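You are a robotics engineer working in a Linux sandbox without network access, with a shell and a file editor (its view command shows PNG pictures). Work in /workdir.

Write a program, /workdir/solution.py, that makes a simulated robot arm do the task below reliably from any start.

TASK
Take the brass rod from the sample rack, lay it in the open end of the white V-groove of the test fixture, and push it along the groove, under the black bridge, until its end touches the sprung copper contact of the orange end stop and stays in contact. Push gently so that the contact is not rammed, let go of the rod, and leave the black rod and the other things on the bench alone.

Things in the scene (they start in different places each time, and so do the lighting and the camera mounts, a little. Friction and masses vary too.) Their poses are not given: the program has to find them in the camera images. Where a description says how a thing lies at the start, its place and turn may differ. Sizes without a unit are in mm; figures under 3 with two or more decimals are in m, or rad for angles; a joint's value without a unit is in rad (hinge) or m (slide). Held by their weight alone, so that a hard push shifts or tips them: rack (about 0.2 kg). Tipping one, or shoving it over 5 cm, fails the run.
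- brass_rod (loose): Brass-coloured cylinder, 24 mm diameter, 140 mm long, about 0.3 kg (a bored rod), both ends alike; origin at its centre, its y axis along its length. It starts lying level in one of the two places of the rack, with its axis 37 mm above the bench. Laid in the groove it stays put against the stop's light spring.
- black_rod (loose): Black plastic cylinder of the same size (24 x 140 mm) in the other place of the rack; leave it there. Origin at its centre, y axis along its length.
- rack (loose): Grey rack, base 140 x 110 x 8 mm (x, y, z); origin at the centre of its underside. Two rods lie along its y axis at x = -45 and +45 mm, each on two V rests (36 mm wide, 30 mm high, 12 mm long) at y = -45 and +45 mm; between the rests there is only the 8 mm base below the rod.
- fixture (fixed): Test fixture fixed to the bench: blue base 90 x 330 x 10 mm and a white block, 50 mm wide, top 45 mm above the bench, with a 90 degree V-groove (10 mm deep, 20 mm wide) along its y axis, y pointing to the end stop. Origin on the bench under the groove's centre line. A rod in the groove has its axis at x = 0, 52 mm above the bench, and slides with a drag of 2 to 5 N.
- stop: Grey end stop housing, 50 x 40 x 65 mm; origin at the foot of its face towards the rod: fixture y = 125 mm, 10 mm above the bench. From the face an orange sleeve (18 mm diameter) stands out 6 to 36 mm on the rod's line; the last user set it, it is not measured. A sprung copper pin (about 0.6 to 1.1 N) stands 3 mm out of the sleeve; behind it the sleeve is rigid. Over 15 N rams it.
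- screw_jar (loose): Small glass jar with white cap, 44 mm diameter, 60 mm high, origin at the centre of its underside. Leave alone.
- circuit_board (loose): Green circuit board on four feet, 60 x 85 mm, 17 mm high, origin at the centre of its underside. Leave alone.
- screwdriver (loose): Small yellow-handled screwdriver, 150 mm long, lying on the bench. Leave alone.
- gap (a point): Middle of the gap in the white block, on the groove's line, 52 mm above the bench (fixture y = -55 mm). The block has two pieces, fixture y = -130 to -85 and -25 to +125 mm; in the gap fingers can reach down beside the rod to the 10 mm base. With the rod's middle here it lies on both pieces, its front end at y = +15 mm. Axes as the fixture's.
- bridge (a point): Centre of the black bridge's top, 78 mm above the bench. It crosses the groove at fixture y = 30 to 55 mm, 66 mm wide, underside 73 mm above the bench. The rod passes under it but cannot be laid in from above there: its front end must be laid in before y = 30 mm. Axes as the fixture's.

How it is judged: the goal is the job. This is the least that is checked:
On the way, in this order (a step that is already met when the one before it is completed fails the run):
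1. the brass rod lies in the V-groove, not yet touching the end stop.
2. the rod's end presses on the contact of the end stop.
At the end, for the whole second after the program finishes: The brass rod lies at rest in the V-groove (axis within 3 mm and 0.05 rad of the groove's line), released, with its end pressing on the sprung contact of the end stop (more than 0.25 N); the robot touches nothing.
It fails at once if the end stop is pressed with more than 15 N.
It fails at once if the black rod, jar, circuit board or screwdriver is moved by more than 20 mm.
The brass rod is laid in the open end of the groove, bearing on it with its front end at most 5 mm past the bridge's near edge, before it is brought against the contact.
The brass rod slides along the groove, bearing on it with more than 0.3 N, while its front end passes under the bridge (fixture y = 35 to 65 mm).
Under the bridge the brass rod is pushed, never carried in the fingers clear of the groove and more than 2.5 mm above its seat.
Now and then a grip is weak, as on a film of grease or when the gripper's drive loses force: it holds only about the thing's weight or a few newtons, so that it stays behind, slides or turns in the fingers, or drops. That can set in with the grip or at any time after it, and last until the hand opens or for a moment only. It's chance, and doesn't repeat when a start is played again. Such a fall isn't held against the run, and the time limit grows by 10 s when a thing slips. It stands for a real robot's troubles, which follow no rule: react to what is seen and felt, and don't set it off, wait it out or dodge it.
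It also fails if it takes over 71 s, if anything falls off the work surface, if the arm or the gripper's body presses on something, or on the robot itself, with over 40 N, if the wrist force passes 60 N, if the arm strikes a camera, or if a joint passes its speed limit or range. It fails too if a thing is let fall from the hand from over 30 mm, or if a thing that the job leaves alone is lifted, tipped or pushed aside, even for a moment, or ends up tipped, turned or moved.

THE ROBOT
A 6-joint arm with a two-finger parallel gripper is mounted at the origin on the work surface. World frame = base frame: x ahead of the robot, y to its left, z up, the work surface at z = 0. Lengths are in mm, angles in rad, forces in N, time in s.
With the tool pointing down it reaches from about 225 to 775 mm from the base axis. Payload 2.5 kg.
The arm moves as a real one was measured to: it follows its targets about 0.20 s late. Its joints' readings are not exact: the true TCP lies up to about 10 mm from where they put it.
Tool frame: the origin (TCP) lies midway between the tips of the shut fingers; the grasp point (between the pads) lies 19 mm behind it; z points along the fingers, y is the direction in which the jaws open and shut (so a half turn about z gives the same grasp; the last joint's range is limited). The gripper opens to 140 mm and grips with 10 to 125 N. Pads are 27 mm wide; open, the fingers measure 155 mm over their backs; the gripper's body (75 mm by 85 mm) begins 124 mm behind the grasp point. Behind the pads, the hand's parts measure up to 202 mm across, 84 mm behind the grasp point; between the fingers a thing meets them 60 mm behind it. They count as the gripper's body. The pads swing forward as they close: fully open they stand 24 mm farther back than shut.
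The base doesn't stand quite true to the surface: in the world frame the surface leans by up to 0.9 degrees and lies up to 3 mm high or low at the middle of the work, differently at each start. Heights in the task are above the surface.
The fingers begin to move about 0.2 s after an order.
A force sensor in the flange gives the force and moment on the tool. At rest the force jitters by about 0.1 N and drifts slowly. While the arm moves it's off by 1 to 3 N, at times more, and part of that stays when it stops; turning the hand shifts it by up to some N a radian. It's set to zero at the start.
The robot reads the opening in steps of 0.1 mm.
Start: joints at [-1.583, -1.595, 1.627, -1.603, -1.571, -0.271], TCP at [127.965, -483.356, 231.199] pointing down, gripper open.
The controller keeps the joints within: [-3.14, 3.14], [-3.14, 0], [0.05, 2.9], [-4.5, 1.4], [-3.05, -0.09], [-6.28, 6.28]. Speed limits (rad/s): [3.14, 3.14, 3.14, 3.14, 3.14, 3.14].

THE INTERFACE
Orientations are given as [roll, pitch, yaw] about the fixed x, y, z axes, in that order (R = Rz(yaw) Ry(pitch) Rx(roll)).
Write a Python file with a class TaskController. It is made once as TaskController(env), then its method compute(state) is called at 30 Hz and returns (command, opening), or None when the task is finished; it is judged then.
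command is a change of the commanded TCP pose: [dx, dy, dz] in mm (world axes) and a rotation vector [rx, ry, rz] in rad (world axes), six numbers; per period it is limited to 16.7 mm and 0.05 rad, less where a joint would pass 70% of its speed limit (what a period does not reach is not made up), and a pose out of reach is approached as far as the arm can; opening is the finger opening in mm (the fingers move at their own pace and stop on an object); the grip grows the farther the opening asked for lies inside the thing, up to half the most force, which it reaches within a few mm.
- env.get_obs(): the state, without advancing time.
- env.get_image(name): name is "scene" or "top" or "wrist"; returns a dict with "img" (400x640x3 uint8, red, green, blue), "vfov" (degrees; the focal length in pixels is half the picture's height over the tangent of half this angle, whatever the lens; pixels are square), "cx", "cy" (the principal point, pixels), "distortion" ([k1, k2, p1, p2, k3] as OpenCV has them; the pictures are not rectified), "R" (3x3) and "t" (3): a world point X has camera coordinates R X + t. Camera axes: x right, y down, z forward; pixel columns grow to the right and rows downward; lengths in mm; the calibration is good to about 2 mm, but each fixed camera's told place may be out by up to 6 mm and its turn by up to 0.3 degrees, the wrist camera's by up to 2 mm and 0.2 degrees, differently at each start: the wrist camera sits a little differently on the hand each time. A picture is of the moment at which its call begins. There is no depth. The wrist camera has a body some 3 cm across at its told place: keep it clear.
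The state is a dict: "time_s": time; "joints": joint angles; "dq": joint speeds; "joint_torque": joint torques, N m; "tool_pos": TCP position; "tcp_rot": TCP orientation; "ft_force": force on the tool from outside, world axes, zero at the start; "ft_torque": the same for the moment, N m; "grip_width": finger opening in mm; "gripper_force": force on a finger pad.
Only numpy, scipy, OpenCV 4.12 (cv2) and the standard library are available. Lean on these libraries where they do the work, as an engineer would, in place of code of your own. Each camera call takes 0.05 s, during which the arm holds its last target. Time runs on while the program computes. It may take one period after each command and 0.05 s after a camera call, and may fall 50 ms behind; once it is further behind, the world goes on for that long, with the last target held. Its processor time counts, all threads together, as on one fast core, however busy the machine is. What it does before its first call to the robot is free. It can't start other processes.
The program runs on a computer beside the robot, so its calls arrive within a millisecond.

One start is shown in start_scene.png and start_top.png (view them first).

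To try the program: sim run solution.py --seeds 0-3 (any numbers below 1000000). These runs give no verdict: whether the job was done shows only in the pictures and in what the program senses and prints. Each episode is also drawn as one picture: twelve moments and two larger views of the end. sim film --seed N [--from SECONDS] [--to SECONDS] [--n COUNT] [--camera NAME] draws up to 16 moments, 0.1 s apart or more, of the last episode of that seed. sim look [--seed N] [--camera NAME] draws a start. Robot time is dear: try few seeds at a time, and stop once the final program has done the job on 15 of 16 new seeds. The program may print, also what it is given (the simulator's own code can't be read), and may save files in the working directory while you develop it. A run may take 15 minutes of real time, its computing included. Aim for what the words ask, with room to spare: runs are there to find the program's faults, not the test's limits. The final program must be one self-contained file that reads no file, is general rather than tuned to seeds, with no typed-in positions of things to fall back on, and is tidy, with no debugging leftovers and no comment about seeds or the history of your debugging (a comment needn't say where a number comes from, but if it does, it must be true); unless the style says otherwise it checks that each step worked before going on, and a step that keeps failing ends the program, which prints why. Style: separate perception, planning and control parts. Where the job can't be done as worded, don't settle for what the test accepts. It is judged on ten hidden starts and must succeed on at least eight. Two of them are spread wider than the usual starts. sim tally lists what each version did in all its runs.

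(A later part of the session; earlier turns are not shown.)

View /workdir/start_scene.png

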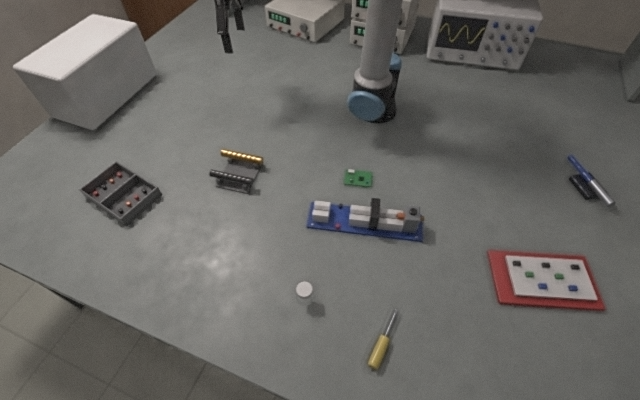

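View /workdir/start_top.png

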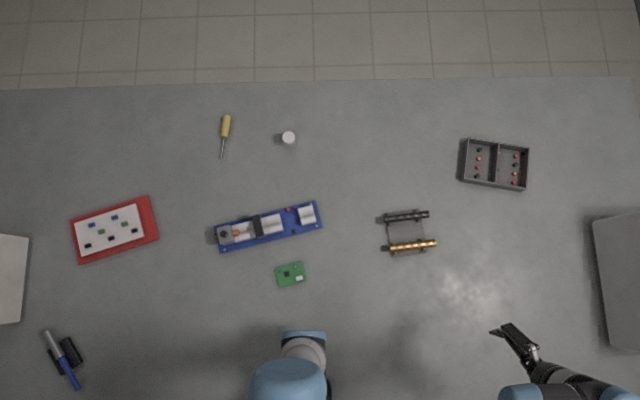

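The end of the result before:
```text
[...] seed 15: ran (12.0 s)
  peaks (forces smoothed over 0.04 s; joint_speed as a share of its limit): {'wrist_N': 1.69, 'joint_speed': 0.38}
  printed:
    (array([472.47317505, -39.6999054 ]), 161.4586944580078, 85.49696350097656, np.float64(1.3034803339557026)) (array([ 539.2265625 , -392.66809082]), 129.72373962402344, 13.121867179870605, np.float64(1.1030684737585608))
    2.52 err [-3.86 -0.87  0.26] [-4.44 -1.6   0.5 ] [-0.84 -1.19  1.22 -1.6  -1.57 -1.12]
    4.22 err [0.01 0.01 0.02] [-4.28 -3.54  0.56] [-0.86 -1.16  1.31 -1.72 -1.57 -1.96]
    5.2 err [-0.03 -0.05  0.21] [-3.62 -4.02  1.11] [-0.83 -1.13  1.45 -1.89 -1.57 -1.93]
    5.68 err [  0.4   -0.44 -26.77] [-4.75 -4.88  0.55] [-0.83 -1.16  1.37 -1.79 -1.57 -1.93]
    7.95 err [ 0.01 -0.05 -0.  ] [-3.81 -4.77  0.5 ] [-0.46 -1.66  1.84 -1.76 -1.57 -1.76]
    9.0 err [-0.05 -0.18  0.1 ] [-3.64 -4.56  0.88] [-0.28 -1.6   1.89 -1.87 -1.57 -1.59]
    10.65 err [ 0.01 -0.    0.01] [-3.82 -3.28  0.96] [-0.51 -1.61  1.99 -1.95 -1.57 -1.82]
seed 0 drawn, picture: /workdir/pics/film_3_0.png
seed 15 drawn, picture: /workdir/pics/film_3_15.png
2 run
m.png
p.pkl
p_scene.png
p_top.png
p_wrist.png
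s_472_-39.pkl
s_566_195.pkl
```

```bash
cd /workdir; cat > mont.py <<'E'
import pickle,sys,cv2,numpy as np
sh,_=pickle.load(open(sys.argv[1],'rb'))
a=[im['img'][...,::-1] for t,im,st in sh if t not in('scene','w0')]
while len(a)%3: a.append(a[0]*0)
cv2.imwrite(sys.argv[2],np.vstack([np.hstack(a[i:i+3]) for i in range(0,len(a),3)]))
E
python3 mont.py d/s_566_195.pkl d/m.png;python3 mont.py d/s_472_-39.pkl d/m2.png
```

View /workdir/d/m.png

View /workdir/d/m2.png

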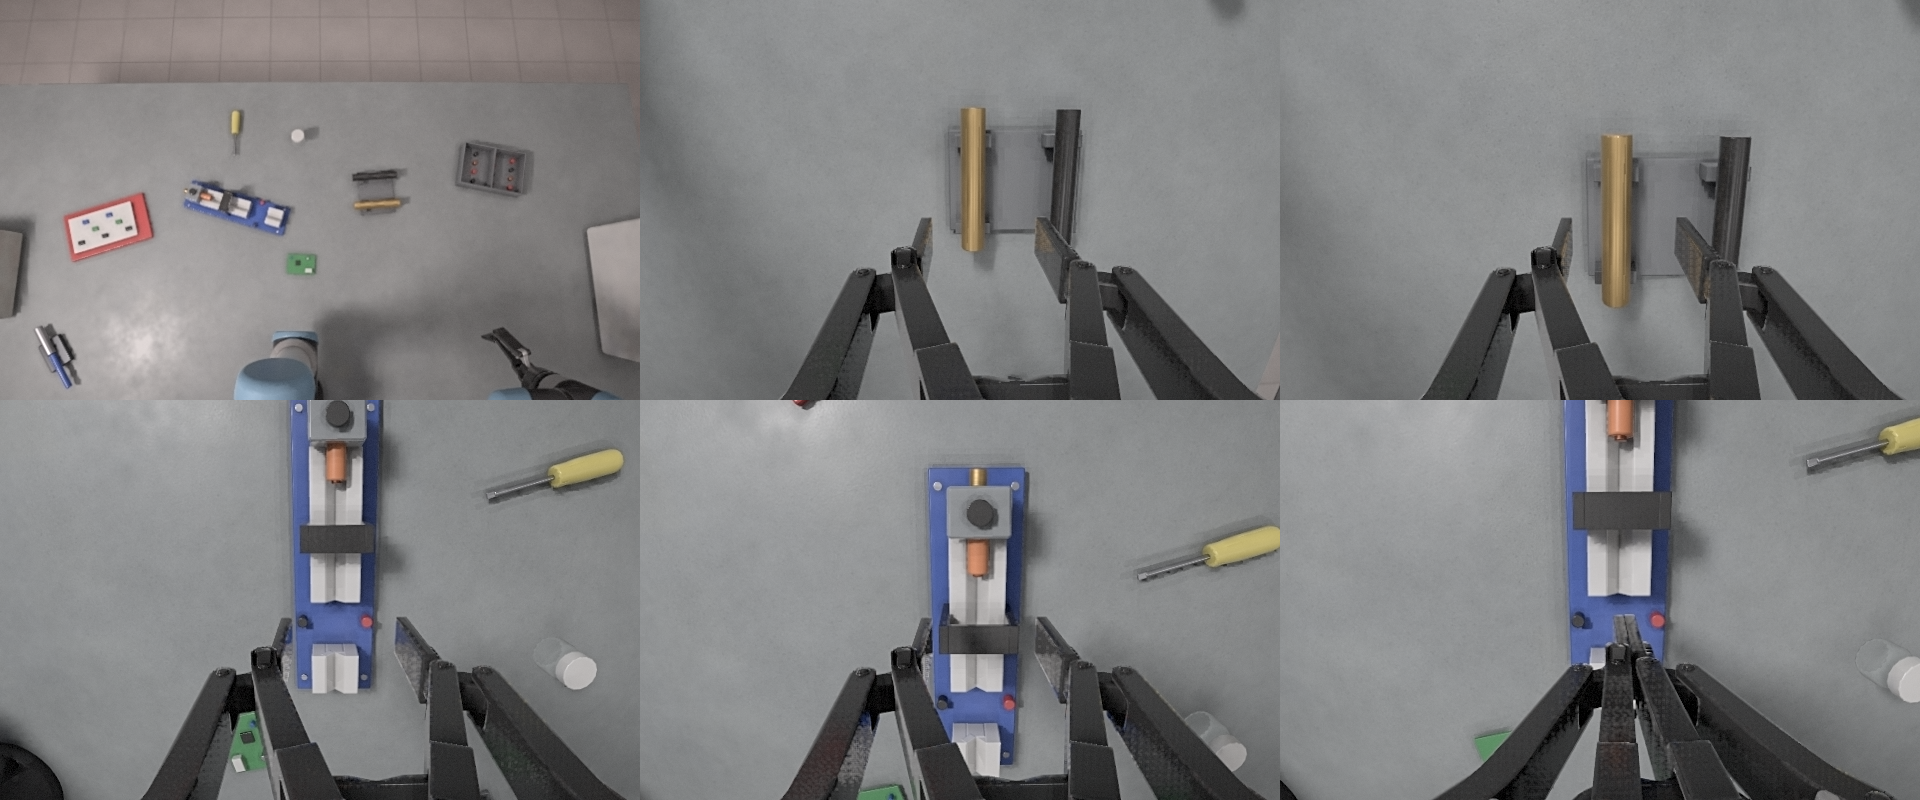

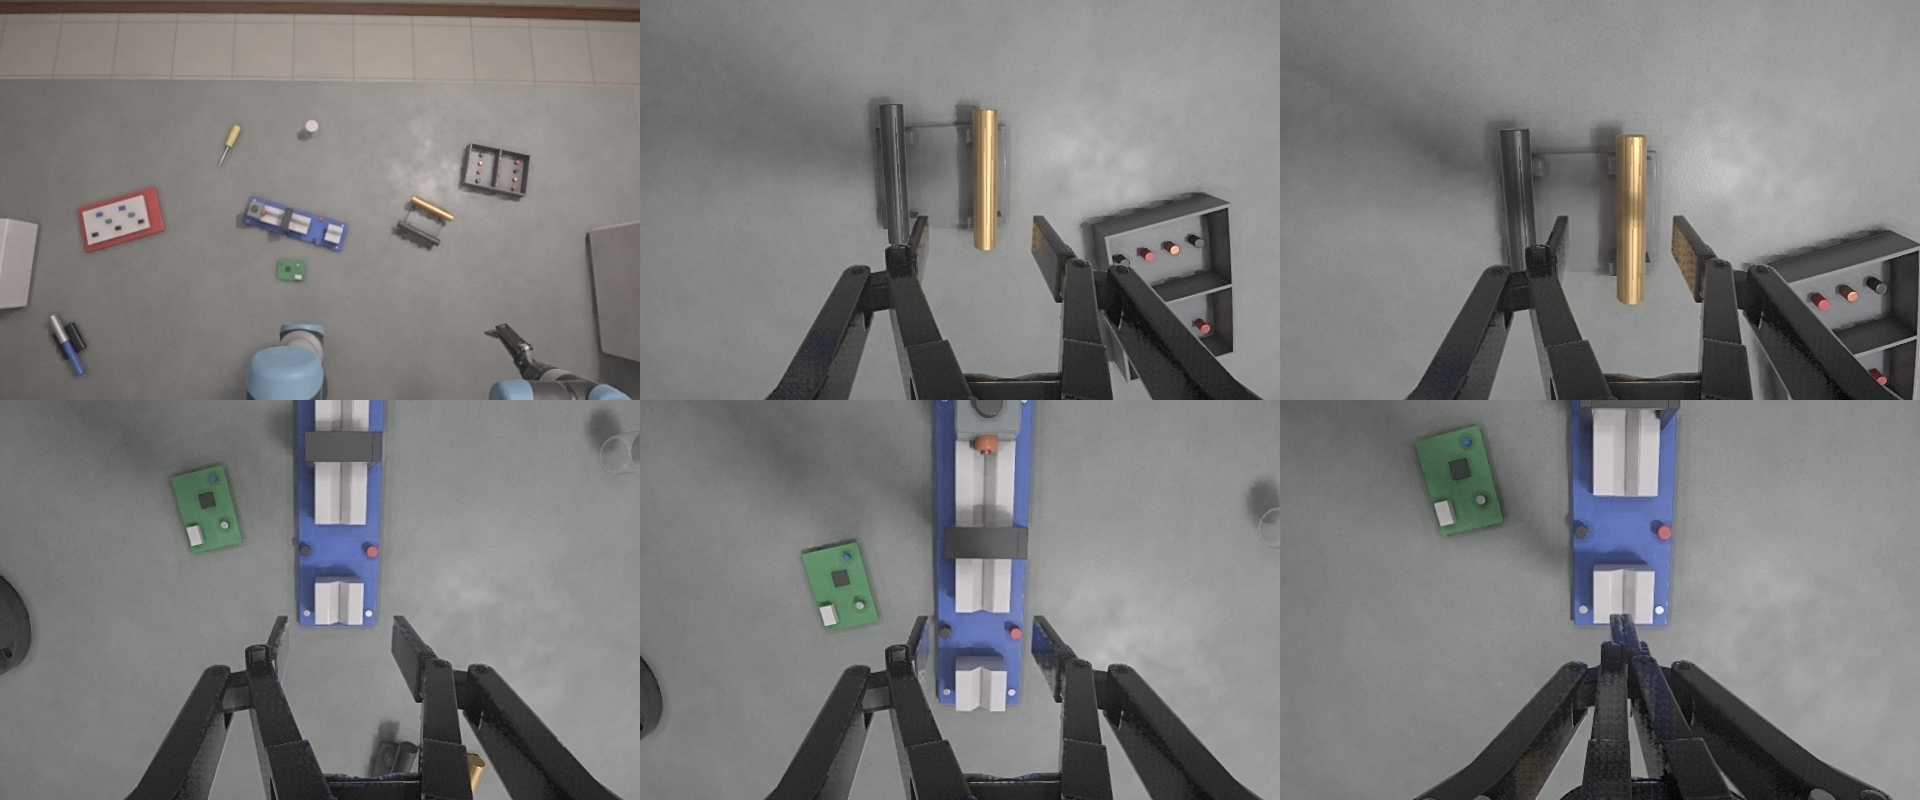

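```bash
cd /workdir; python3 -c "
import cv2,numpy as np
a=cv2.imread('d/m.png');b=cv2.imread('d/m2.png')
c=[a[400:800,270:400],a[400:800,910:1040],b[400:800,920:1050],a[0:400,1560:1700],b[0:400,1560:1700]]
cv2.imwrite('d/z.png',cv2.resize(np.hstack(c),None,fx=3,fy=3,interpolation=cv2.INTER_CUBIC))
print(b[200,1608:1654,::-1].T); print(a[200,1596:1640,::-1].T);print(a[585,285:385:2,::-1].T)
"
```

View /workdir/d/z.png

```text
[[ 80  80  77  72  71  75  76  79  81  85  90  91  93  93  94 100 101  97
  100 107 112 124 140 154 157 137 155 174 173 162 144 148 157 147 139 138
  134 137 141 140 138 135 135 138 140 140]
 [ 78  77  75  70  68  71  71  72  72  74  77  76  78  77  77  83  84  80
   82  88  92 102 116 129 132 110 128 147 146 136 117 122 132 123 117 117
  117 124 133 134 135 133 133 136 139 138]
 [ 77  76  74  68  67  69  68  67  64  62  62  59  59  57  56  62  62  57
   59  63  65  73  85  96  97  75  92 110 108  98  81  87  98  90  86  91
   97 110 125 131 134 134 134 138 140 140]]
[[111 111 115 114 119 122 117 119 117 118 119 125 127 125 130 140 155 167
  176 179 177 183 186 178 166 164 157 133 131 149 117  93  93  90  82  78
   72  72  69  70  68  72  79  84]
 [110 111 114 111 115 114 106 105 101 101 100 106 107 105 108 117 130 141
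  150 151 149 155 158 151 140 139 133 110 109 128  97  75  78  77  72  71
   68  70  69  70  68  72  79  83]
 [112 112 115 110 109 103  88  82  74  71  69  73  74  70  73  80  91 101
  108 108 105 111 114 109  98  99  94  73  74  95  67  48  55  59  59  62
   63  68  68  70  68  73  80  85]]
[[134 133 132 118 117  80  81  79  79  76  74  72  68 196 200 199 197 196
  197 201 173 154 151 152 143 151 184 184 184 186 194 199 198 197 196 196
  199 187  32  41  47  43  49  47  45  69  74  90 106 115]
 [136 136 134 121 124  95  99  98  98  95  93  89  79 199 198 197 194 194
  195 199 170 151 149 149 141 149 181 182 181 183 192 197 196 194 194 194
  197 187  38  50  57  53  59  57  53  72  76  92 107 117]
 [137 137 136 127 144 139 157 158 158 155 153 145 120 216 202 196 194 194
  195 198 170 150 147 148 140 148 180 181 181 183 191 197 196 194 193 194
  198 196  60  81  91  88  94  90  78  84  79  93 109 118]]
```

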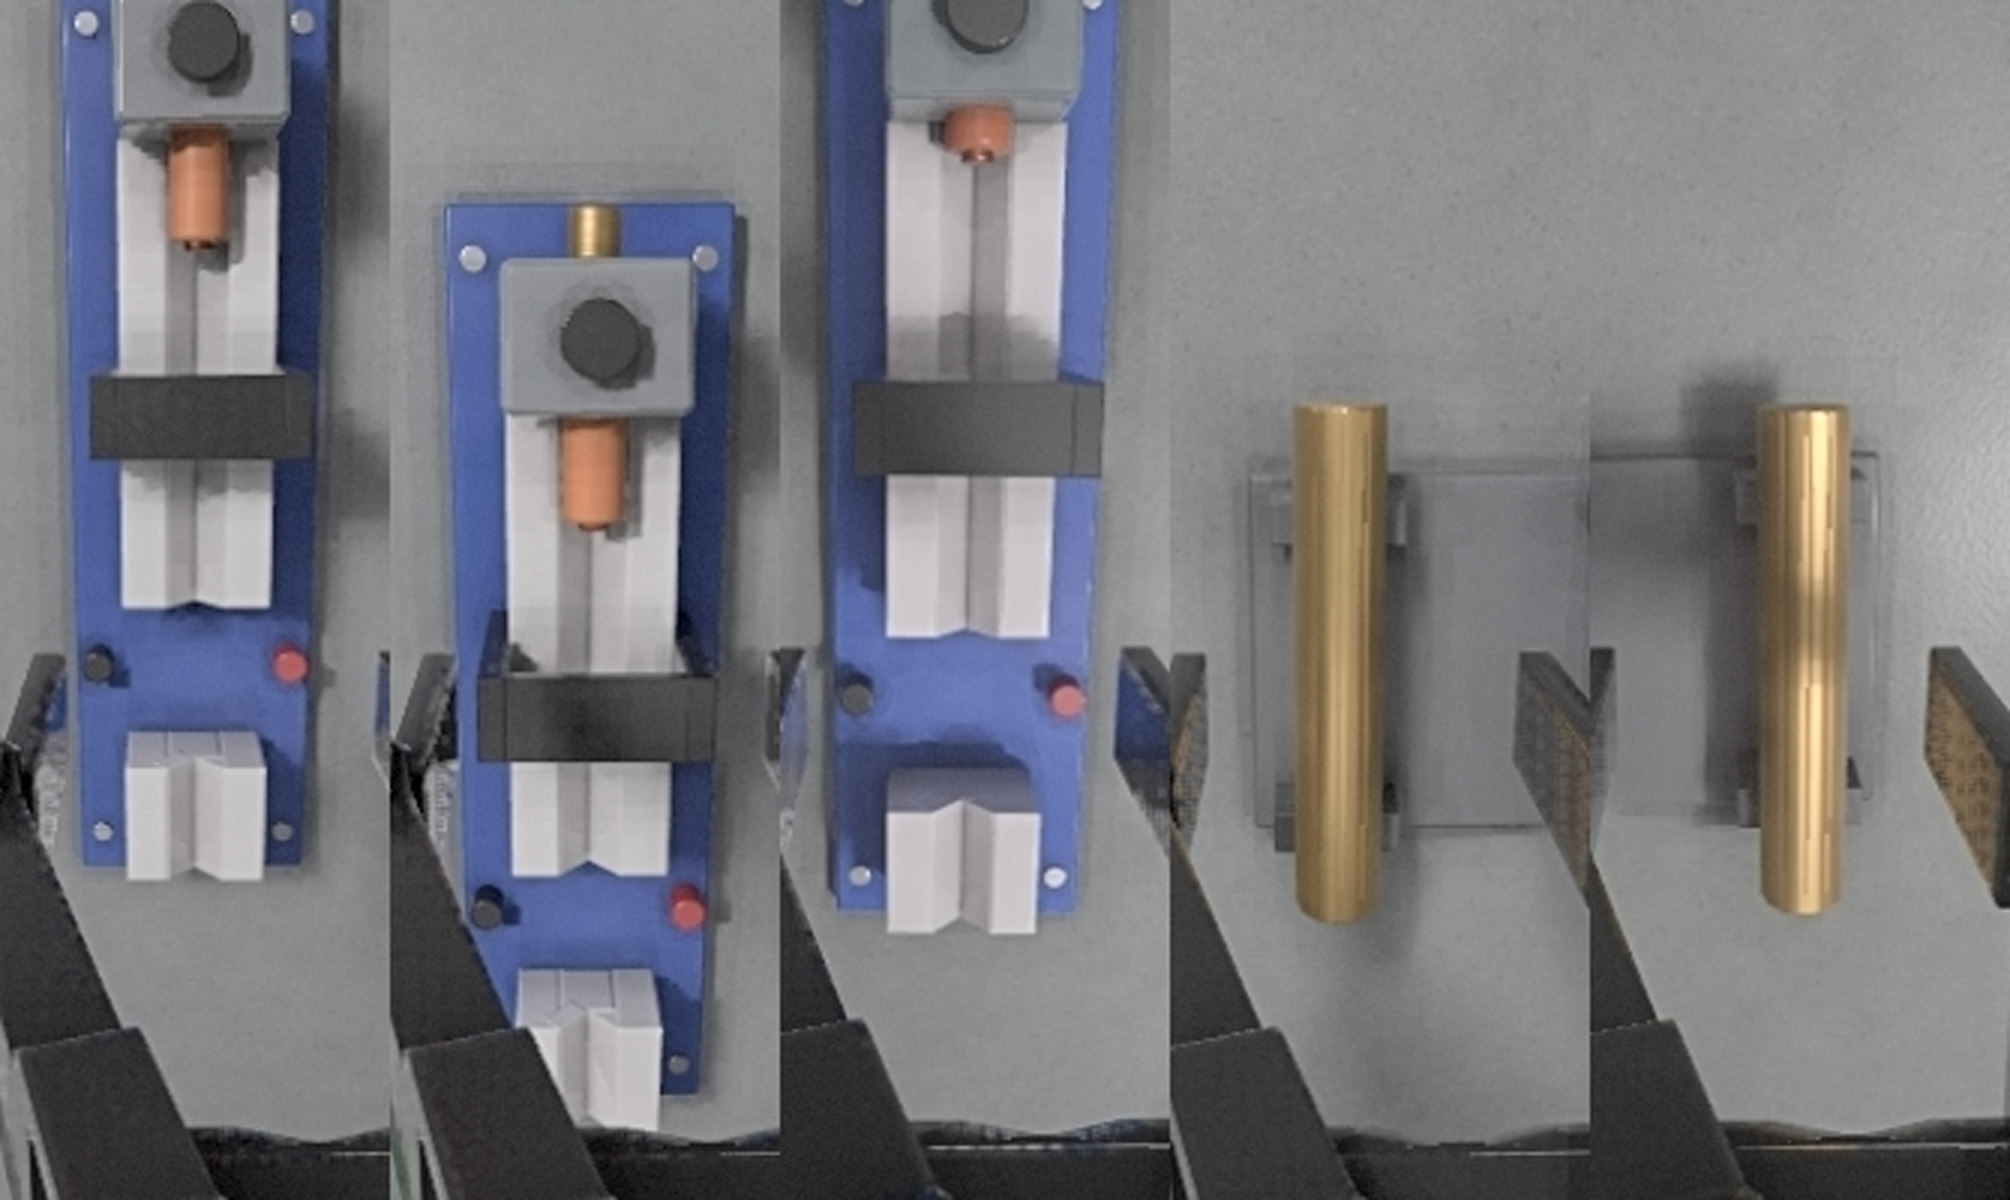

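```bash
cd /workdir; cat > part1.py <<'E'
"""Lay the brass rod in the fixture's V-groove and push it up to the sprung contact.

PERCEPTION finds things roughly in the fixed cameras and fits their outlines in
the wrist camera, PLANNING turns the poses into hand poses, CONTROL moves the
arm under force watch, and TASK runs the steps and checks each of them.
Lengths are in mm, angles in rad, forces in N, times in s.
"""
from collections import deque
from dataclasses import dataclass

import cv2
import numpy as np
from scipy.optimize import least_squares
from scipy.spatial.transform import Rotation

cv2.setNumThreads(1)

X, Y, Z = np.eye(3)

ROD_RADIUS, ROD_HALF = 12.0, 70.0
RACK_AXIS_Z, RACK_PITCH = 37.0, 90.0

# The fixture, in its own frame.
BASE_HALF_X, BASE_Y, BASE_Z = 45.0, (-140.0, 190.0), 10.0
BLOCK_HALF_X, BLOCK_Z = 25.0, 45.0
PIECES_Y = ((-130.0, -85.0), (-25.0, 125.0))
BRIDGE_HALF_X, BRIDGE_Y, BRIDGE_Z = 33.0, (30.0, 55.0), 78.0
GAP_Y, SEAT_Z, STOP_Y = -55.0, 52.0, 125.0
SLEEVE_REACH, PIN_TRAVEL = (6.0, 36.0), 3.0

# The hand.
PAD_HALF_WIDTH, PAD_THICKNESS = 13.5, 7.5
FULL_OPENING, FULL_OPEN_SETBACK = 140.0, 24.0


class StepFailed(Exception):
    """A step did not work; the message says why."""


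def unit(v):
    return v / np.linalg.norm(v, axis=-1, keepdims=True)


def heading(yaw):
    return np.array([np.cos(yaw), np.sin(yaw), 0.0])


@dataclass
class Pose:
    p: np.ndarray
    R: np.ndarray

    def to_world(self, local):
        return np.asarray(local, float) @ self.R.T + self.p

    def to_local(self, world):
        return (np.asarray(world, float) - self.p) @ self.R


@dataclass
class Rod:
    centre: np.ndarray
    axis: np.ndarray

    def at(self, s):
        return self.centre + np.multiply.outer(s, self.axis)

    def seen_from(self, frame):
        return Rod(frame.to_local(self.centre), self.axis @ frame.R)

    def placed_by(self, frame):
        return Rod(frame.to_world(self.centre), frame.R @ self.axis)

    def pointing(self, direction):
        return Rod(self.centre, self.axis if self.axis @ direction >= 0 else -self.axis)


# =============================================================================
# PERCEPTION
# =============================================================================

class View:
    """One calibrated picture with the colour measures used on it."""

    def __init__(self, shot, shift=np.zeros(3)):
        self.R = np.asarray(shot["R"], float)
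        self.t = np.asarray(shot["t"], float) - self.R @ shift
        self.eye = -self.R.T @ self.t
        self.height, self.width = shot["img"].shape[:2]
        f = self.height / 2 / np.tan(np.radians(shot["vfov"]) / 2)
        self.K = np.array([[f, 0, shot["cx"]], [0, f, shot["cy"]], [0, 0, 1]])
        self.distortion = np.asarray(shot["distortion"], float)

        # Most of every picture is grey, which gives the white balance.
        img = cv2.GaussianBlur(shot["img"].astype(np.float32), (0, 0), 0.7) + 1
        sample = img[::8, ::8].reshape(-1, 3)
        img /= np.median(sample / sample.mean(axis=1, keepdims=True), axis=0)
        r, g, b = cv2.split(img)
        self.light = np.log((r + g + b) / 3)
        self.dark = -self.light
        self.blue = (b - np.maximum(r, g)) / (b + g)
        self.brass = np.minimum(r - b, 2 * (g - b)) / (r + b + 20)
        self.orange = (r - g) / (r + g + 20)

    def project(self, points):
        points = np.asarray(points, float).reshape(-1, 3)
        pixels, _ = cv2.projectPoints(points, cv2.Rodrigues(self.R)[0], self.t, self.K, self.distortion)
        return pixels.reshape(-1, 2)

    def rays(self, pixels):
        pixels = np.asarray(pixels, float).reshape(-1, 1, 2)
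        flat = cv2.undistortPoints(pixels, self.K, self.distortion).reshape(-1, 2)
        return unit(np.c_[flat, np.ones(len(flat))] @ self.R)

    def on_level(self, pixels, z):
        rays = self.rays(pixels)
        return self.eye + rays * (z - self.eye[2]) / rays[:, 2:]

    def shows(self, pixels, margin=0):
        return np.all((pixels >= margin) & (pixels < np.array([self.width, self.height]) - 1 - margin), axis=-1)


def sample(channel, pixels):
    pixels = np.asarray(pixels, np.float32)
    grid = pixels.reshape(len(pixels), -1, 2)
    values = cv2.remap(channel, grid, None, cv2.INTER_LINEAR, borderMode=cv2.BORDER_REPLICATE)
    return values.reshape(pixels.shape[:-1])


@dataclass
class Bar:
    """The least rectangle round a patch of colour, laid on a level plane."""
    centre: np.ndarray
    yaw: float
    length: float
    width: float


def find_bars(view, mask, z, closing):
    mask = cv2.morphologyEx(mask.astype(np.uint8), cv2.MORPH_OPEN, np.ones((2, 2), np.uint8), anchor=(0, 0))
    mask = cv2.morphologyEx(mask, cv2.MORPH_CLOSE, np.ones((closing, closing), np.uint8))
    for contour in cv2.findContours(mask, cv2.RETR_EXTERNAL, cv2.CHAIN_APPROX_NONE)[0]:
        if len(contour) >= 30:
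            centre, (a, b), degrees = cv2.minAreaRect(view.on_level(contour, z)[:, :2].astype(np.float32))
            yaw = np.radians(degrees) + (np.pi / 2 if a < b else 0)
            yield Bar(np.r_[centre, z], yaw, max(a, b), min(a, b))


@dataclass
class Edge:
    """Model points on an outline, across which the named colour measure falls outwards."""
    points: np.ndarray
    along: np.ndarray
    outward: np.ndarray
    channel: str

    @classmethod
    def straight(cls, start, end, outward, channel, spacing=4.0):
        start, end = np.array(start, float), np.array(end, float)
        count = max(3, int(np.linalg.norm(end - start) / spacing))
        return cls(np.linspace(start, end, count), unit(end - start), np.array(outward, float), channel)

    def placed_by(self, pose):
        return Edge(pose.to_world(self.points), self.along @ pose.R.T, self.outward @ pose.R.T, self.channel)


LEAST_EDGE_SLOPE = {"light": 0.05, "dark": 0.05, "blue": 0.015, "brass": 0.015}


def match_edge(view, edge, reach):
    """Search across an edge: the pixels found, the search directions, and which points were found."""
    pixels = view.project(edge.points)
    normal = unit(view.project(edge.points + edge.along) - pixels)[:, ::-1] * [1, -1]
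    normal *= np.sign(np.sum(normal * (view.project(edge.points + edge.outward) - pixels), axis=1))[:, None]
    step = 0.5
    offsets = np.arange(-reach - 1, reach + 1 + step, step)
    profile = sample(getattr(view, edge.channel), pixels[:, None] + offsets[:, None] * normal[:, None])
    slope = (profile[:, :-2] - profile[:, 2:]) / (2 * step)
    peak = np.argmax(slope[:, 1:-1], axis=1) + 1
    before, top, after = (slope[np.arange(len(peak)), peak + k] for k in (-1, 0, 1))
    found = (top > LEAST_EDGE_SLOPE[edge.channel]) & (top >= before) & (top >= after)
    shift = offsets[peak + 1] + step * 0.5 * (after - before) / np.maximum(2 * top - before - after, 1e-6)
    return pixels + shift[:, None] * normal, normal, found & view.shows(pixels, reach)


def fit_outline(views, outline, spread, reaches):
    """Find the parameters, zero give or take `spread`, that put outline(parameters, view) on the pictures.

    Returns them with, for each edge, the share of its points that lie on an edge in the picture.
    """
    spread = np.asarray(spread, float)
    x = np.zeros(len(spread))
    for reach in reaches:
        matches = []
        for view in views:
            per_edge = [match_edge(view, edge, reach) for edge in outline(x * spread, view)]
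            matches.append([np.concatenate(part) for part in zip(*per_edge)])

        def misses(x):
            out = []
            for view, (pixels, normal, found) in zip(views, matches):
                model = view.project(np.vstack([edge.points for edge in outline(x * spread, view)]))
                out.append(np.where(found, np.sum((model - pixels) * normal, axis=1), 0.0))
            return np.concatenate(out)

        def costs(x, scale=max(0.6, reach / 5)):
            miss = misses(x) / scale
            return np.r_[np.sign(miss) * np.sqrt(np.log1p(miss ** 2)), x]

        x = least_squares(costs, x, method="lm", xtol=1e-3, ftol=1e-3, max_nfev=60).x
    good = np.concatenate([found for _, _, found in matches]) & (np.abs(misses(x)) < 1.5)
    sizes = [len(edge.points) for view in views for edge in outline(x * spread, view)]
    return x * spread, np.array([part.mean() for part in np.split(good, np.cumsum(sizes)[:-1])])


def wrist_camera_error(view, hand):
    """How far the wrist camera sits from its told place along the jaws, from the fully open fingertips."""
    inner, outer = FULL_OPENING / 2, FULL_OPENING / 2 + PAD_THICKNESS
    tip, w = -FULL_OPEN_SETBACK, PAD_HALF_WIDTH
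    edges = []
    for side in (-1, 1):
        edges += [Edge.straight((w - 3, side * inner, tip), (3 - w, side * inner, tip), -side * Y, "dark", 2),
                  Edge.straight((w, side * outer, tip - 4), (w, side * outer, tip - 30), side * Y, "dark", 2),
                  Edge.straight((w, side * (inner + 2), tip), (w, side * (outer - 2), tip), X, "dark", 1)]
    x, support = fit_outline([view], lambda x, _: [e.placed_by(Pose(hand.to_world(x), hand.R)) for e in edges],
                             [3, 3, 3], (8, 3))
    if DEBUG: print('fingers', x.round(2), support.round(2))
    return -x[1] if support.mean() > 0.6 and abs(x[1]) < 4.5 else 0.0


# --- the fixture ---

def fixture_edges():
    edges = []
    (rear0, rear1), (main0, _) = PIECES_Y
    for side in (-1, 1):
        x = side * BLOCK_HALF_X
        for y0, y1 in ((rear0 + 3, rear1 - 3), (main0 + 3, 10), (75, 115)):
            edges.append(Edge.straight((x, y0, BLOCK_Z), (x, y1, BLOCK_Z), side * X, "light"))
        for y in (rear0, main0):
            edges.append(Edge.straight((side * 15, y, BLOCK_Z), (side * 23, y, BLOCK_Z), -Y, "light", 1.5))
        x = side * BASE_HALF_X
        edges.append(Edge.straight((x, BASE_Y[0] + 10, BASE_Z), (x, STOP_Y, BASE_Z), side * X, "blue", 20))
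    for y, outward in zip(BRIDGE_Y, (-Y, Y)):
        edges.append(Edge.straight((-18, y, BRIDGE_Z), (18, y, BRIDGE_Z), outward, "dark", 3))
    return edges


FIXTURE_EDGES = fixture_edges()


def match_fixture(view, pose, reach):
    """Slide a drawing of where the fixture is blue over the picture: the best pose and its score."""
    drawing = np.zeros((view.height, view.width), np.float32)
    faces = [(BASE_HALF_X + 12, (BASE_Y[0] - 12, BASE_Y[1] + 12), BASE_Z, -0.5), (BASE_HALF_X, BASE_Y, BASE_Z, 1.0),
             (BLOCK_HALF_X, PIECES_Y[0], BLOCK_Z, -1.0), (BLOCK_HALF_X, (PIECES_Y[1][0], STOP_Y + 40), BLOCK_Z, -1.0),
             (BRIDGE_HALF_X, BRIDGE_Y, BRIDGE_Z, -1.0)]
    for half, (y0, y1), z, value in faces:
        corners = pose.to_world([(-half, y0, z), (half, y0, z), (half, y1, z), (-half, y1, z)])
        cv2.fillConvexPoly(drawing, np.round(view.project(corners)).astype(np.int32), value)
    blue = cv2.copyMakeBorder(np.clip(view.blue / 0.12, 0, 1), *[reach] * 4, cv2.BORDER_CONSTANT)
    _, best, _, corner = cv2.minMaxLoc(cv2.matchTemplate(blue, drawing, cv2.TM_CCORR))
    middle = pose.to_world([0, 0, BLOCK_Z])
    moved = view.on_level(view.project(middle) + corner - reach, middle[2])[0]
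    return Pose(pose.p + moved - middle, pose.R), best / max(drawing.clip(0).sum(), 1.0)


def spot_fixture(view):
    """The fixture's rough pose from a fixed camera, or None."""
    length = BASE_Y[1] - BASE_Y[0]
    bars = [bar for level in (0.05, 0.08, 0.12) for bar in find_bars(view, view.blue > level, BASE_Z, 9)]
    bar = min(bars, key=lambda b: abs(b.length - length) + 2 * abs(b.width - 2 * BASE_HALF_X), default=None)
    if bar is None or abs(bar.length - length) > 70:
        return None
    options = []
    for yaw in (bar.yaw, bar.yaw + np.pi):
        origin = bar.centre - heading(yaw) * np.mean(BASE_Y) - BASE_Z * Z
        options.append(match_fixture(view, Pose(origin, Rotation.from_euler("z", yaw - np.pi / 2).as_matrix()), 10))
    if DEBUG: print('spot', bar, [round(o[1],2) for o in options])
    return max(options, key=lambda option: option[1])[0]


def fit_fixture(views, guess, spread, reaches):
    """The fixture's pose from wrist pictures, or None. `spread` is in x, y, z and the turns about them."""
    def pose(x):
        return Pose(guess.to_world(x[:3]), guess.R @ Rotation.from_rotvec(x[3:]).as_matrix())

    def outline(x, _):
        placed = pose(x)
        return [edge.placed_by(placed) for edge in FIXTURE_EDGES]

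    x, support = fit_outline(views, outline, spread, reaches)
    if DEBUG: print('fixture', x[:3].round(2), np.degrees(x[3:]).round(2), support.round(1))
    return pose(x) if support.mean() > 0.45 else None


def measure_sleeve(view, fixture):
    """Fixture y of the sleeve's free end, or None. It is read beside the pin."""
    ys = np.arange(STOP_Y - SLEEVE_REACH[1] - 10, STOP_Y - 2, 0.25)
    lines = [[(x, y, SEAT_Z + 5.5) for y in ys] for x in (-6.5, 6.5)]
    profile = sample(view.orange, view.project(fixture.to_world(lines))).reshape(2, -1).mean(axis=0)
    if DEBUG: print('sleeve', profile.max())
    if profile.max() < 0.07:
        return None
    return ys[np.argmax(profile > profile.max() / 2)]


# --- the rods ---

def rod_edges(rod, eye, span):
    """The silhouette between two places on the axis: both flanks, then the ends that are included."""
    sight = eye - rod.centre
    across = sight - (sight @ rod.axis) * rod.axis
    up = unit(across)
    side = np.cross(rod.axis, up)
    lean = ROD_RADIUS / np.linalg.norm(across)
    places = rod.at(np.linspace(span[0] + 4, span[1] - 4, 24))
    edges = [Edge(places + ROD_RADIUS * (k * np.sqrt(1 - lean ** 2) * side + lean * up), rod.axis, k * side, "brass")
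             for k in (-1, 1)]
    angles = np.linspace(-0.7, 0.7, 9)[:, None]
    for s in span:
        if abs(s) == ROD_HALF:
            outward = np.sign(s) * rod.axis
            rim = -up if (eye - rod.at(s)) @ outward > 0 else up
            edges.append(Edge(rod.at(s) + (ROD_RADIUS - 0.5) * (np.cos(angles) * rim + np.sin(angles) * side),
                              np.cos(angles) * side - np.sin(angles) * rim, outward, "brass"))
    return edges


def fit_rod(views, guess, spread, reaches, span=(-ROD_HALF, ROD_HALF)):
    """The rod and each edge's support. `spread` is along, sideways, up, in yaw and in tilt."""
    side = unit(np.cross(Z, guess.axis))
    frame = np.array([guess.axis, side, np.cross(guess.axis, side)])

    def rod(x):
        return Rod(guess.centre + x[:3] @ frame, unit(np.r_[1, x[3:]] @ frame))

    x, support = fit_outline(views, lambda x, view: rod_edges(rod(x), view.eye, span), spread, reaches)
    if DEBUG: print('rod', rod(x).centre.round(2), x[:3].round(2), np.degrees(x[3:]).round(2), support.round(1))
    return rod(x), support


def spot_rods(view, z, closing=3):
    """Brass patches of about the rod's size, taken to lie level at height z; the likeliest first."""
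    bars = [bar for level in (0.06, 0.10) for bar in find_bars(view, view.brass > level, z, closing)]
    bars = [bar for bar in bars if 105 < bar.length < 175 and 10 < bar.width < 42]
    bars.sort(key=lambda bar: abs(bar.length - 2 * ROD_HALF) + abs(bar.width - 2 * ROD_RADIUS))
    if DEBUG: print('bars', [(b.centre.round(), round(b.length), round(b.width)) for b in bars])
    return [Rod(bar.centre, heading(bar.yaw)) for bar in bars]
E
cat > off1.py <<'E'
import pickle,sys,time,glob
DEBUG=True
exec(open('part1.py').read())
def hand(st): return Pose(np.array(st['tool_pos']),Rotation.from_euler('xyz',st['tcp_rot']).as_matrix())
def draw(im,v,edges):
    o=cv2.resize(im['img'][...,::-1],None,fx=2,fy=2,interpolation=cv2.INTER_CUBIC)
    for e in edges:
        for p in v.project(e.points): cv2.circle(o,tuple(np.round(p*2+.5).astype(int).tolist()),1,(0,255,0),-1)
    return o[:,420:860]
outs=[]
for f in sorted(glob.glob('d/s_*.pkl')):
    sh={t:(im,st) for t,im,st in pickle.load(open(f,'rb'))[0]}
    t=time.time();V={k:View(a[0]) for k,a in sh.items()};print(f,(time.time()-t)/len(V))
    print(wrist_camera_error(V['w0'],hand(sh['w0'][1])))
    spot_fixture(V['scene']);spot_rods(V['scene'],37)
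    t=time.time();fx=spot_fixture(V['top']); r=spot_rods(V['top'],37)[0];print(time.time()-t)
    for ks in (['f1'],['f2'],['f3'],['f1','f2']):
        t=time.time();g,sc=match_fixture(V[ks[0]],fx,40)
        p=fit_fixture([V[k] for k in ks],g,[8,8,8,.02,.02,.05],(7,4,2)); print(ks,sc,p.p.round(2),measure_sleeve(V[ks[-1]],p),time.time()-t)
        if ks==['f2']:
            outs.append(draw(sh['f2'][0],V['f2'],[e.placed_by(p) for e in FIXTURE_EDGES+[Edge.straight((-45,y,10),(45,y,10),Y,'') for y in BASE_Y]]))
    for ks in (['r1'],['r2'],['r1','r2']):
        t=time.time();g=spot_rods(V[ks[0]],37)[0]
        p,_=fit_rod([V[k] for k in ks],g,[8,8,8,.1,.015],(8,4,3));print(time.time()-t)
    outs.append(draw(sh['r2'][0],V['r2'],rod_edges(p,V['r2'].eye,(-70,70))))
cv2.imwrite('d/z.png',np.hstack(outs))
E
python3 off1.py
```

View /workdir/d/z.png

```text
d/s_472_-39.pkl 0.0057302117347717285
fingers [-1.19 -3.3  -2.82] [1.   1.   0.67 1.   1.   0.67]
3.3014038923112263
spot Bar(centre=array([498.98345947,  33.49624634,  10.        ]), yaw=np.float64(1.3018813720372189), length=330.5969543457031, width=94.22056579589844) [np.float32(0.77), np.float32(0.46)]
bars [(array([ 549., -394.,   37.]), 156, 32), (array([ 548., -395.,   37.]), 164, 35)]
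spot Bar(centre=array([496.46328735,  39.50007629,  10.        ]), yaw=np.float64(1.3032478399925387), length=327.4970397949219, width=90.90484619140625) [np.float32(0.67), np.float32(0.36)]
bars [(array([ 547., -392.,   37.]), 141, 29), (array([ 546., -392.,   37.]), 147, 34)]
0.015732526779174805
fixture [0.35 0.01 6.63] [ 0.83 -0.31 -0.21] [1.  1.  0.3 1.  1.  0.8 1.  1.  0.3 1.  1.  0.8 1.  1. ]
sleeve 0.018870931
['f1'] 0.8354642 [489.15  10.75   6.63] None 0.028398513793945312
fixture [-0.8   1.25  6.7 ] [ 0.56 -0.3  -0.19] [1.  1.  1.  1.  1.  1.  1.  1.  1.  1.  1.  0.8 1.  0.8]
sleeve 0.19066486
['f2'] 0.80978036 [490.15  11.89   6.7 ] 114.0 0.027622461318969727
fixture [-0.26 -1.29  4.69] [ 0.53 -0.38 -0.21] [1.  1.  0.  1.  1.  0.7 1.  1.  0.  1.  1.  0.7 1.  0. ]
sleeve 0.008987717
['f3'] 0.8569096 [489.03  10.49   4.69] None 0.029361963272094727
fixture [ 0.88 -0.57  3.26] [-0.37 -0.27 -0.27] [1.  1.  0.3 1.  1.  0.8 1.  1.  0.3 1.  1.  0.8 1.  1.  1.  1.  1.  1.
 1.  1.  1.  1.  1.  1.  1.  0.8 1.  0.9]
sleeve 0.19298348
['f1', 'f2'] 0.8354642 [489.5   10.06   3.26] 115.75 0.0436558723449707
bars [(array([ 541., -404.,   37.]), 145, 24), (array([ 541., -404.,   37.]), 148, 26)]
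rod [ 542.35 -403.52   35.26] [ 1.55 -0.96 -1.74] [-0.42 -0.99] [0.9 0.9 0.7 1. ]
0.019939661026000977
bars [(array([ 541., -406.,   37.]), 148, 24), (array([ 541., -406.,   37.]), 150, 26)]
rod [ 542.49 -403.85   34.55] [ 2.47 -0.79 -2.45] [-0.38 -1.05] [0.7 0.9 0.7 1. ]
0.019800424575805664
bars [(array([ 541., -404.,   37.]), 145, 24), (array([ 541., -404.,   37.]), 148, 26)]
rod [ 542.45 -403.7    34.23] [ 1.43 -1.13 -2.77] [-0.33 -1.84] [0.9 0.9 0.6 1.  0.7 1.  0.7 1. ]
0.034837961196899414
d/s_566_195.pkl 0.008781671524047852
fingers [-2.48 -0.97 -1.84] [1.   1.   0.   1.   1.   0.33]
0.9711784286472739
spot Bar(centre=array([555.01635742, 192.05625916,  10.        ]), yaw=np.float64(1.25380692014549), length=324.39813232421875, width=93.83834838867188) [np.float32(0.72), np.float32(0.34)]
bars [(array([-624.,  160.,   37.]), 148, 27), (array([ 555., -254.,   37.]), 147, 31), (array([-637.,  240.,   37.]), 156, 30), (array([ 555., -254.,   37.]), 153, 38)]
spot Bar(centre=array([570.55737305, 198.2722168 ,  10.        ]), yaw=np.float64(1.276159097490634), length=331.3282165527344, width=92.73133850097656) [np.float32(0.72), np.float32(0.35)]
bars [(array([ 572., -244.,   37.]), 145, 30), (array([ 572., -244.,   37.]), 151, 35)]
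0.013501167297363281
fixture [-0.25  2.24 13.08] [ 0.84 -0.7   0.43] [1.  1.  1.  1.  1.  1.  1.  1.  1.  1.  1.  0.8 1.  1. ]
sleeve 0.19251013
['f1'] 0.81145906 [558.09 171.71  13.08] 92.75 0.03016519546508789
fixture [-0.97  5.75 15.49] [0.67 0.39 0.42] [0.  1.  1.  0.  1.  0.3 1.  1.  1.  0.4 1.  0.8 1.  1. ]
sleeve 0.18949604
['f2'] 0.7206925 [558.17 174.12  15.49] 92.5 0.03198647499084473
fixture [ 0.32  0.37 11.66] [ 0.51 -0.24  0.57] [0.4 1.  1.  0.4 1.  0.9 0.7 1.  1.  0.8 1.  0.6 0.8 1. ]
sleeve 0.18803105
['f3'] 0.70212877 [557.85 171.02  11.66] 92.75 0.031144142150878906
fixture [-0.12  1.09 10.05] [ 0.1  -0.43  0.48] [1.  1.  1.  1.  1.  1.  1.  1.  1.  1.  1.  0.9 1.  1.  0.  1.  1.  0.
 1.  0.7 1.  1.  1.  1.  1.  0.8 1.  1. ]
sleeve 0.18929386
['f1', 'f2'] 0.81145906 [557.89 170.57  10.05] 94.0 0.04661059379577637
bars [(array([ 564., -255.,   37.]), 148, 25), (array([ 564., -255.,   37.]), 150, 27)]
rod [ 565.31 -252.59   43.56] [ 2.53 -1.4   6.56] [-0.21 -0.65] [1.  0.5 1.  1. ]
0.01927351951599121
bars [(array([ 565., -257.,   37.]), 151, 25), (array([ 565., -257.,   37.]), 153, 27)]
rod [ 565.75 -253.82   40.6 ] [ 3.41 -1.1   3.6 ] [ 0.3  -0.63] [1.  0.2 1.  0.8]
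0.018038511276245117
bars [(array([ 564., -255.,   37.]), 148, 25), (array([ 564., -255.,   37.]), 150, 27)]
rod [ 565.49 -253.06   41.43] [ 2.05 -1.54  4.43] [-0.13 -1.23] [1.  0.5 1.  0.9 1.  0.5 1.  0.9]
0.03353524208068848
```

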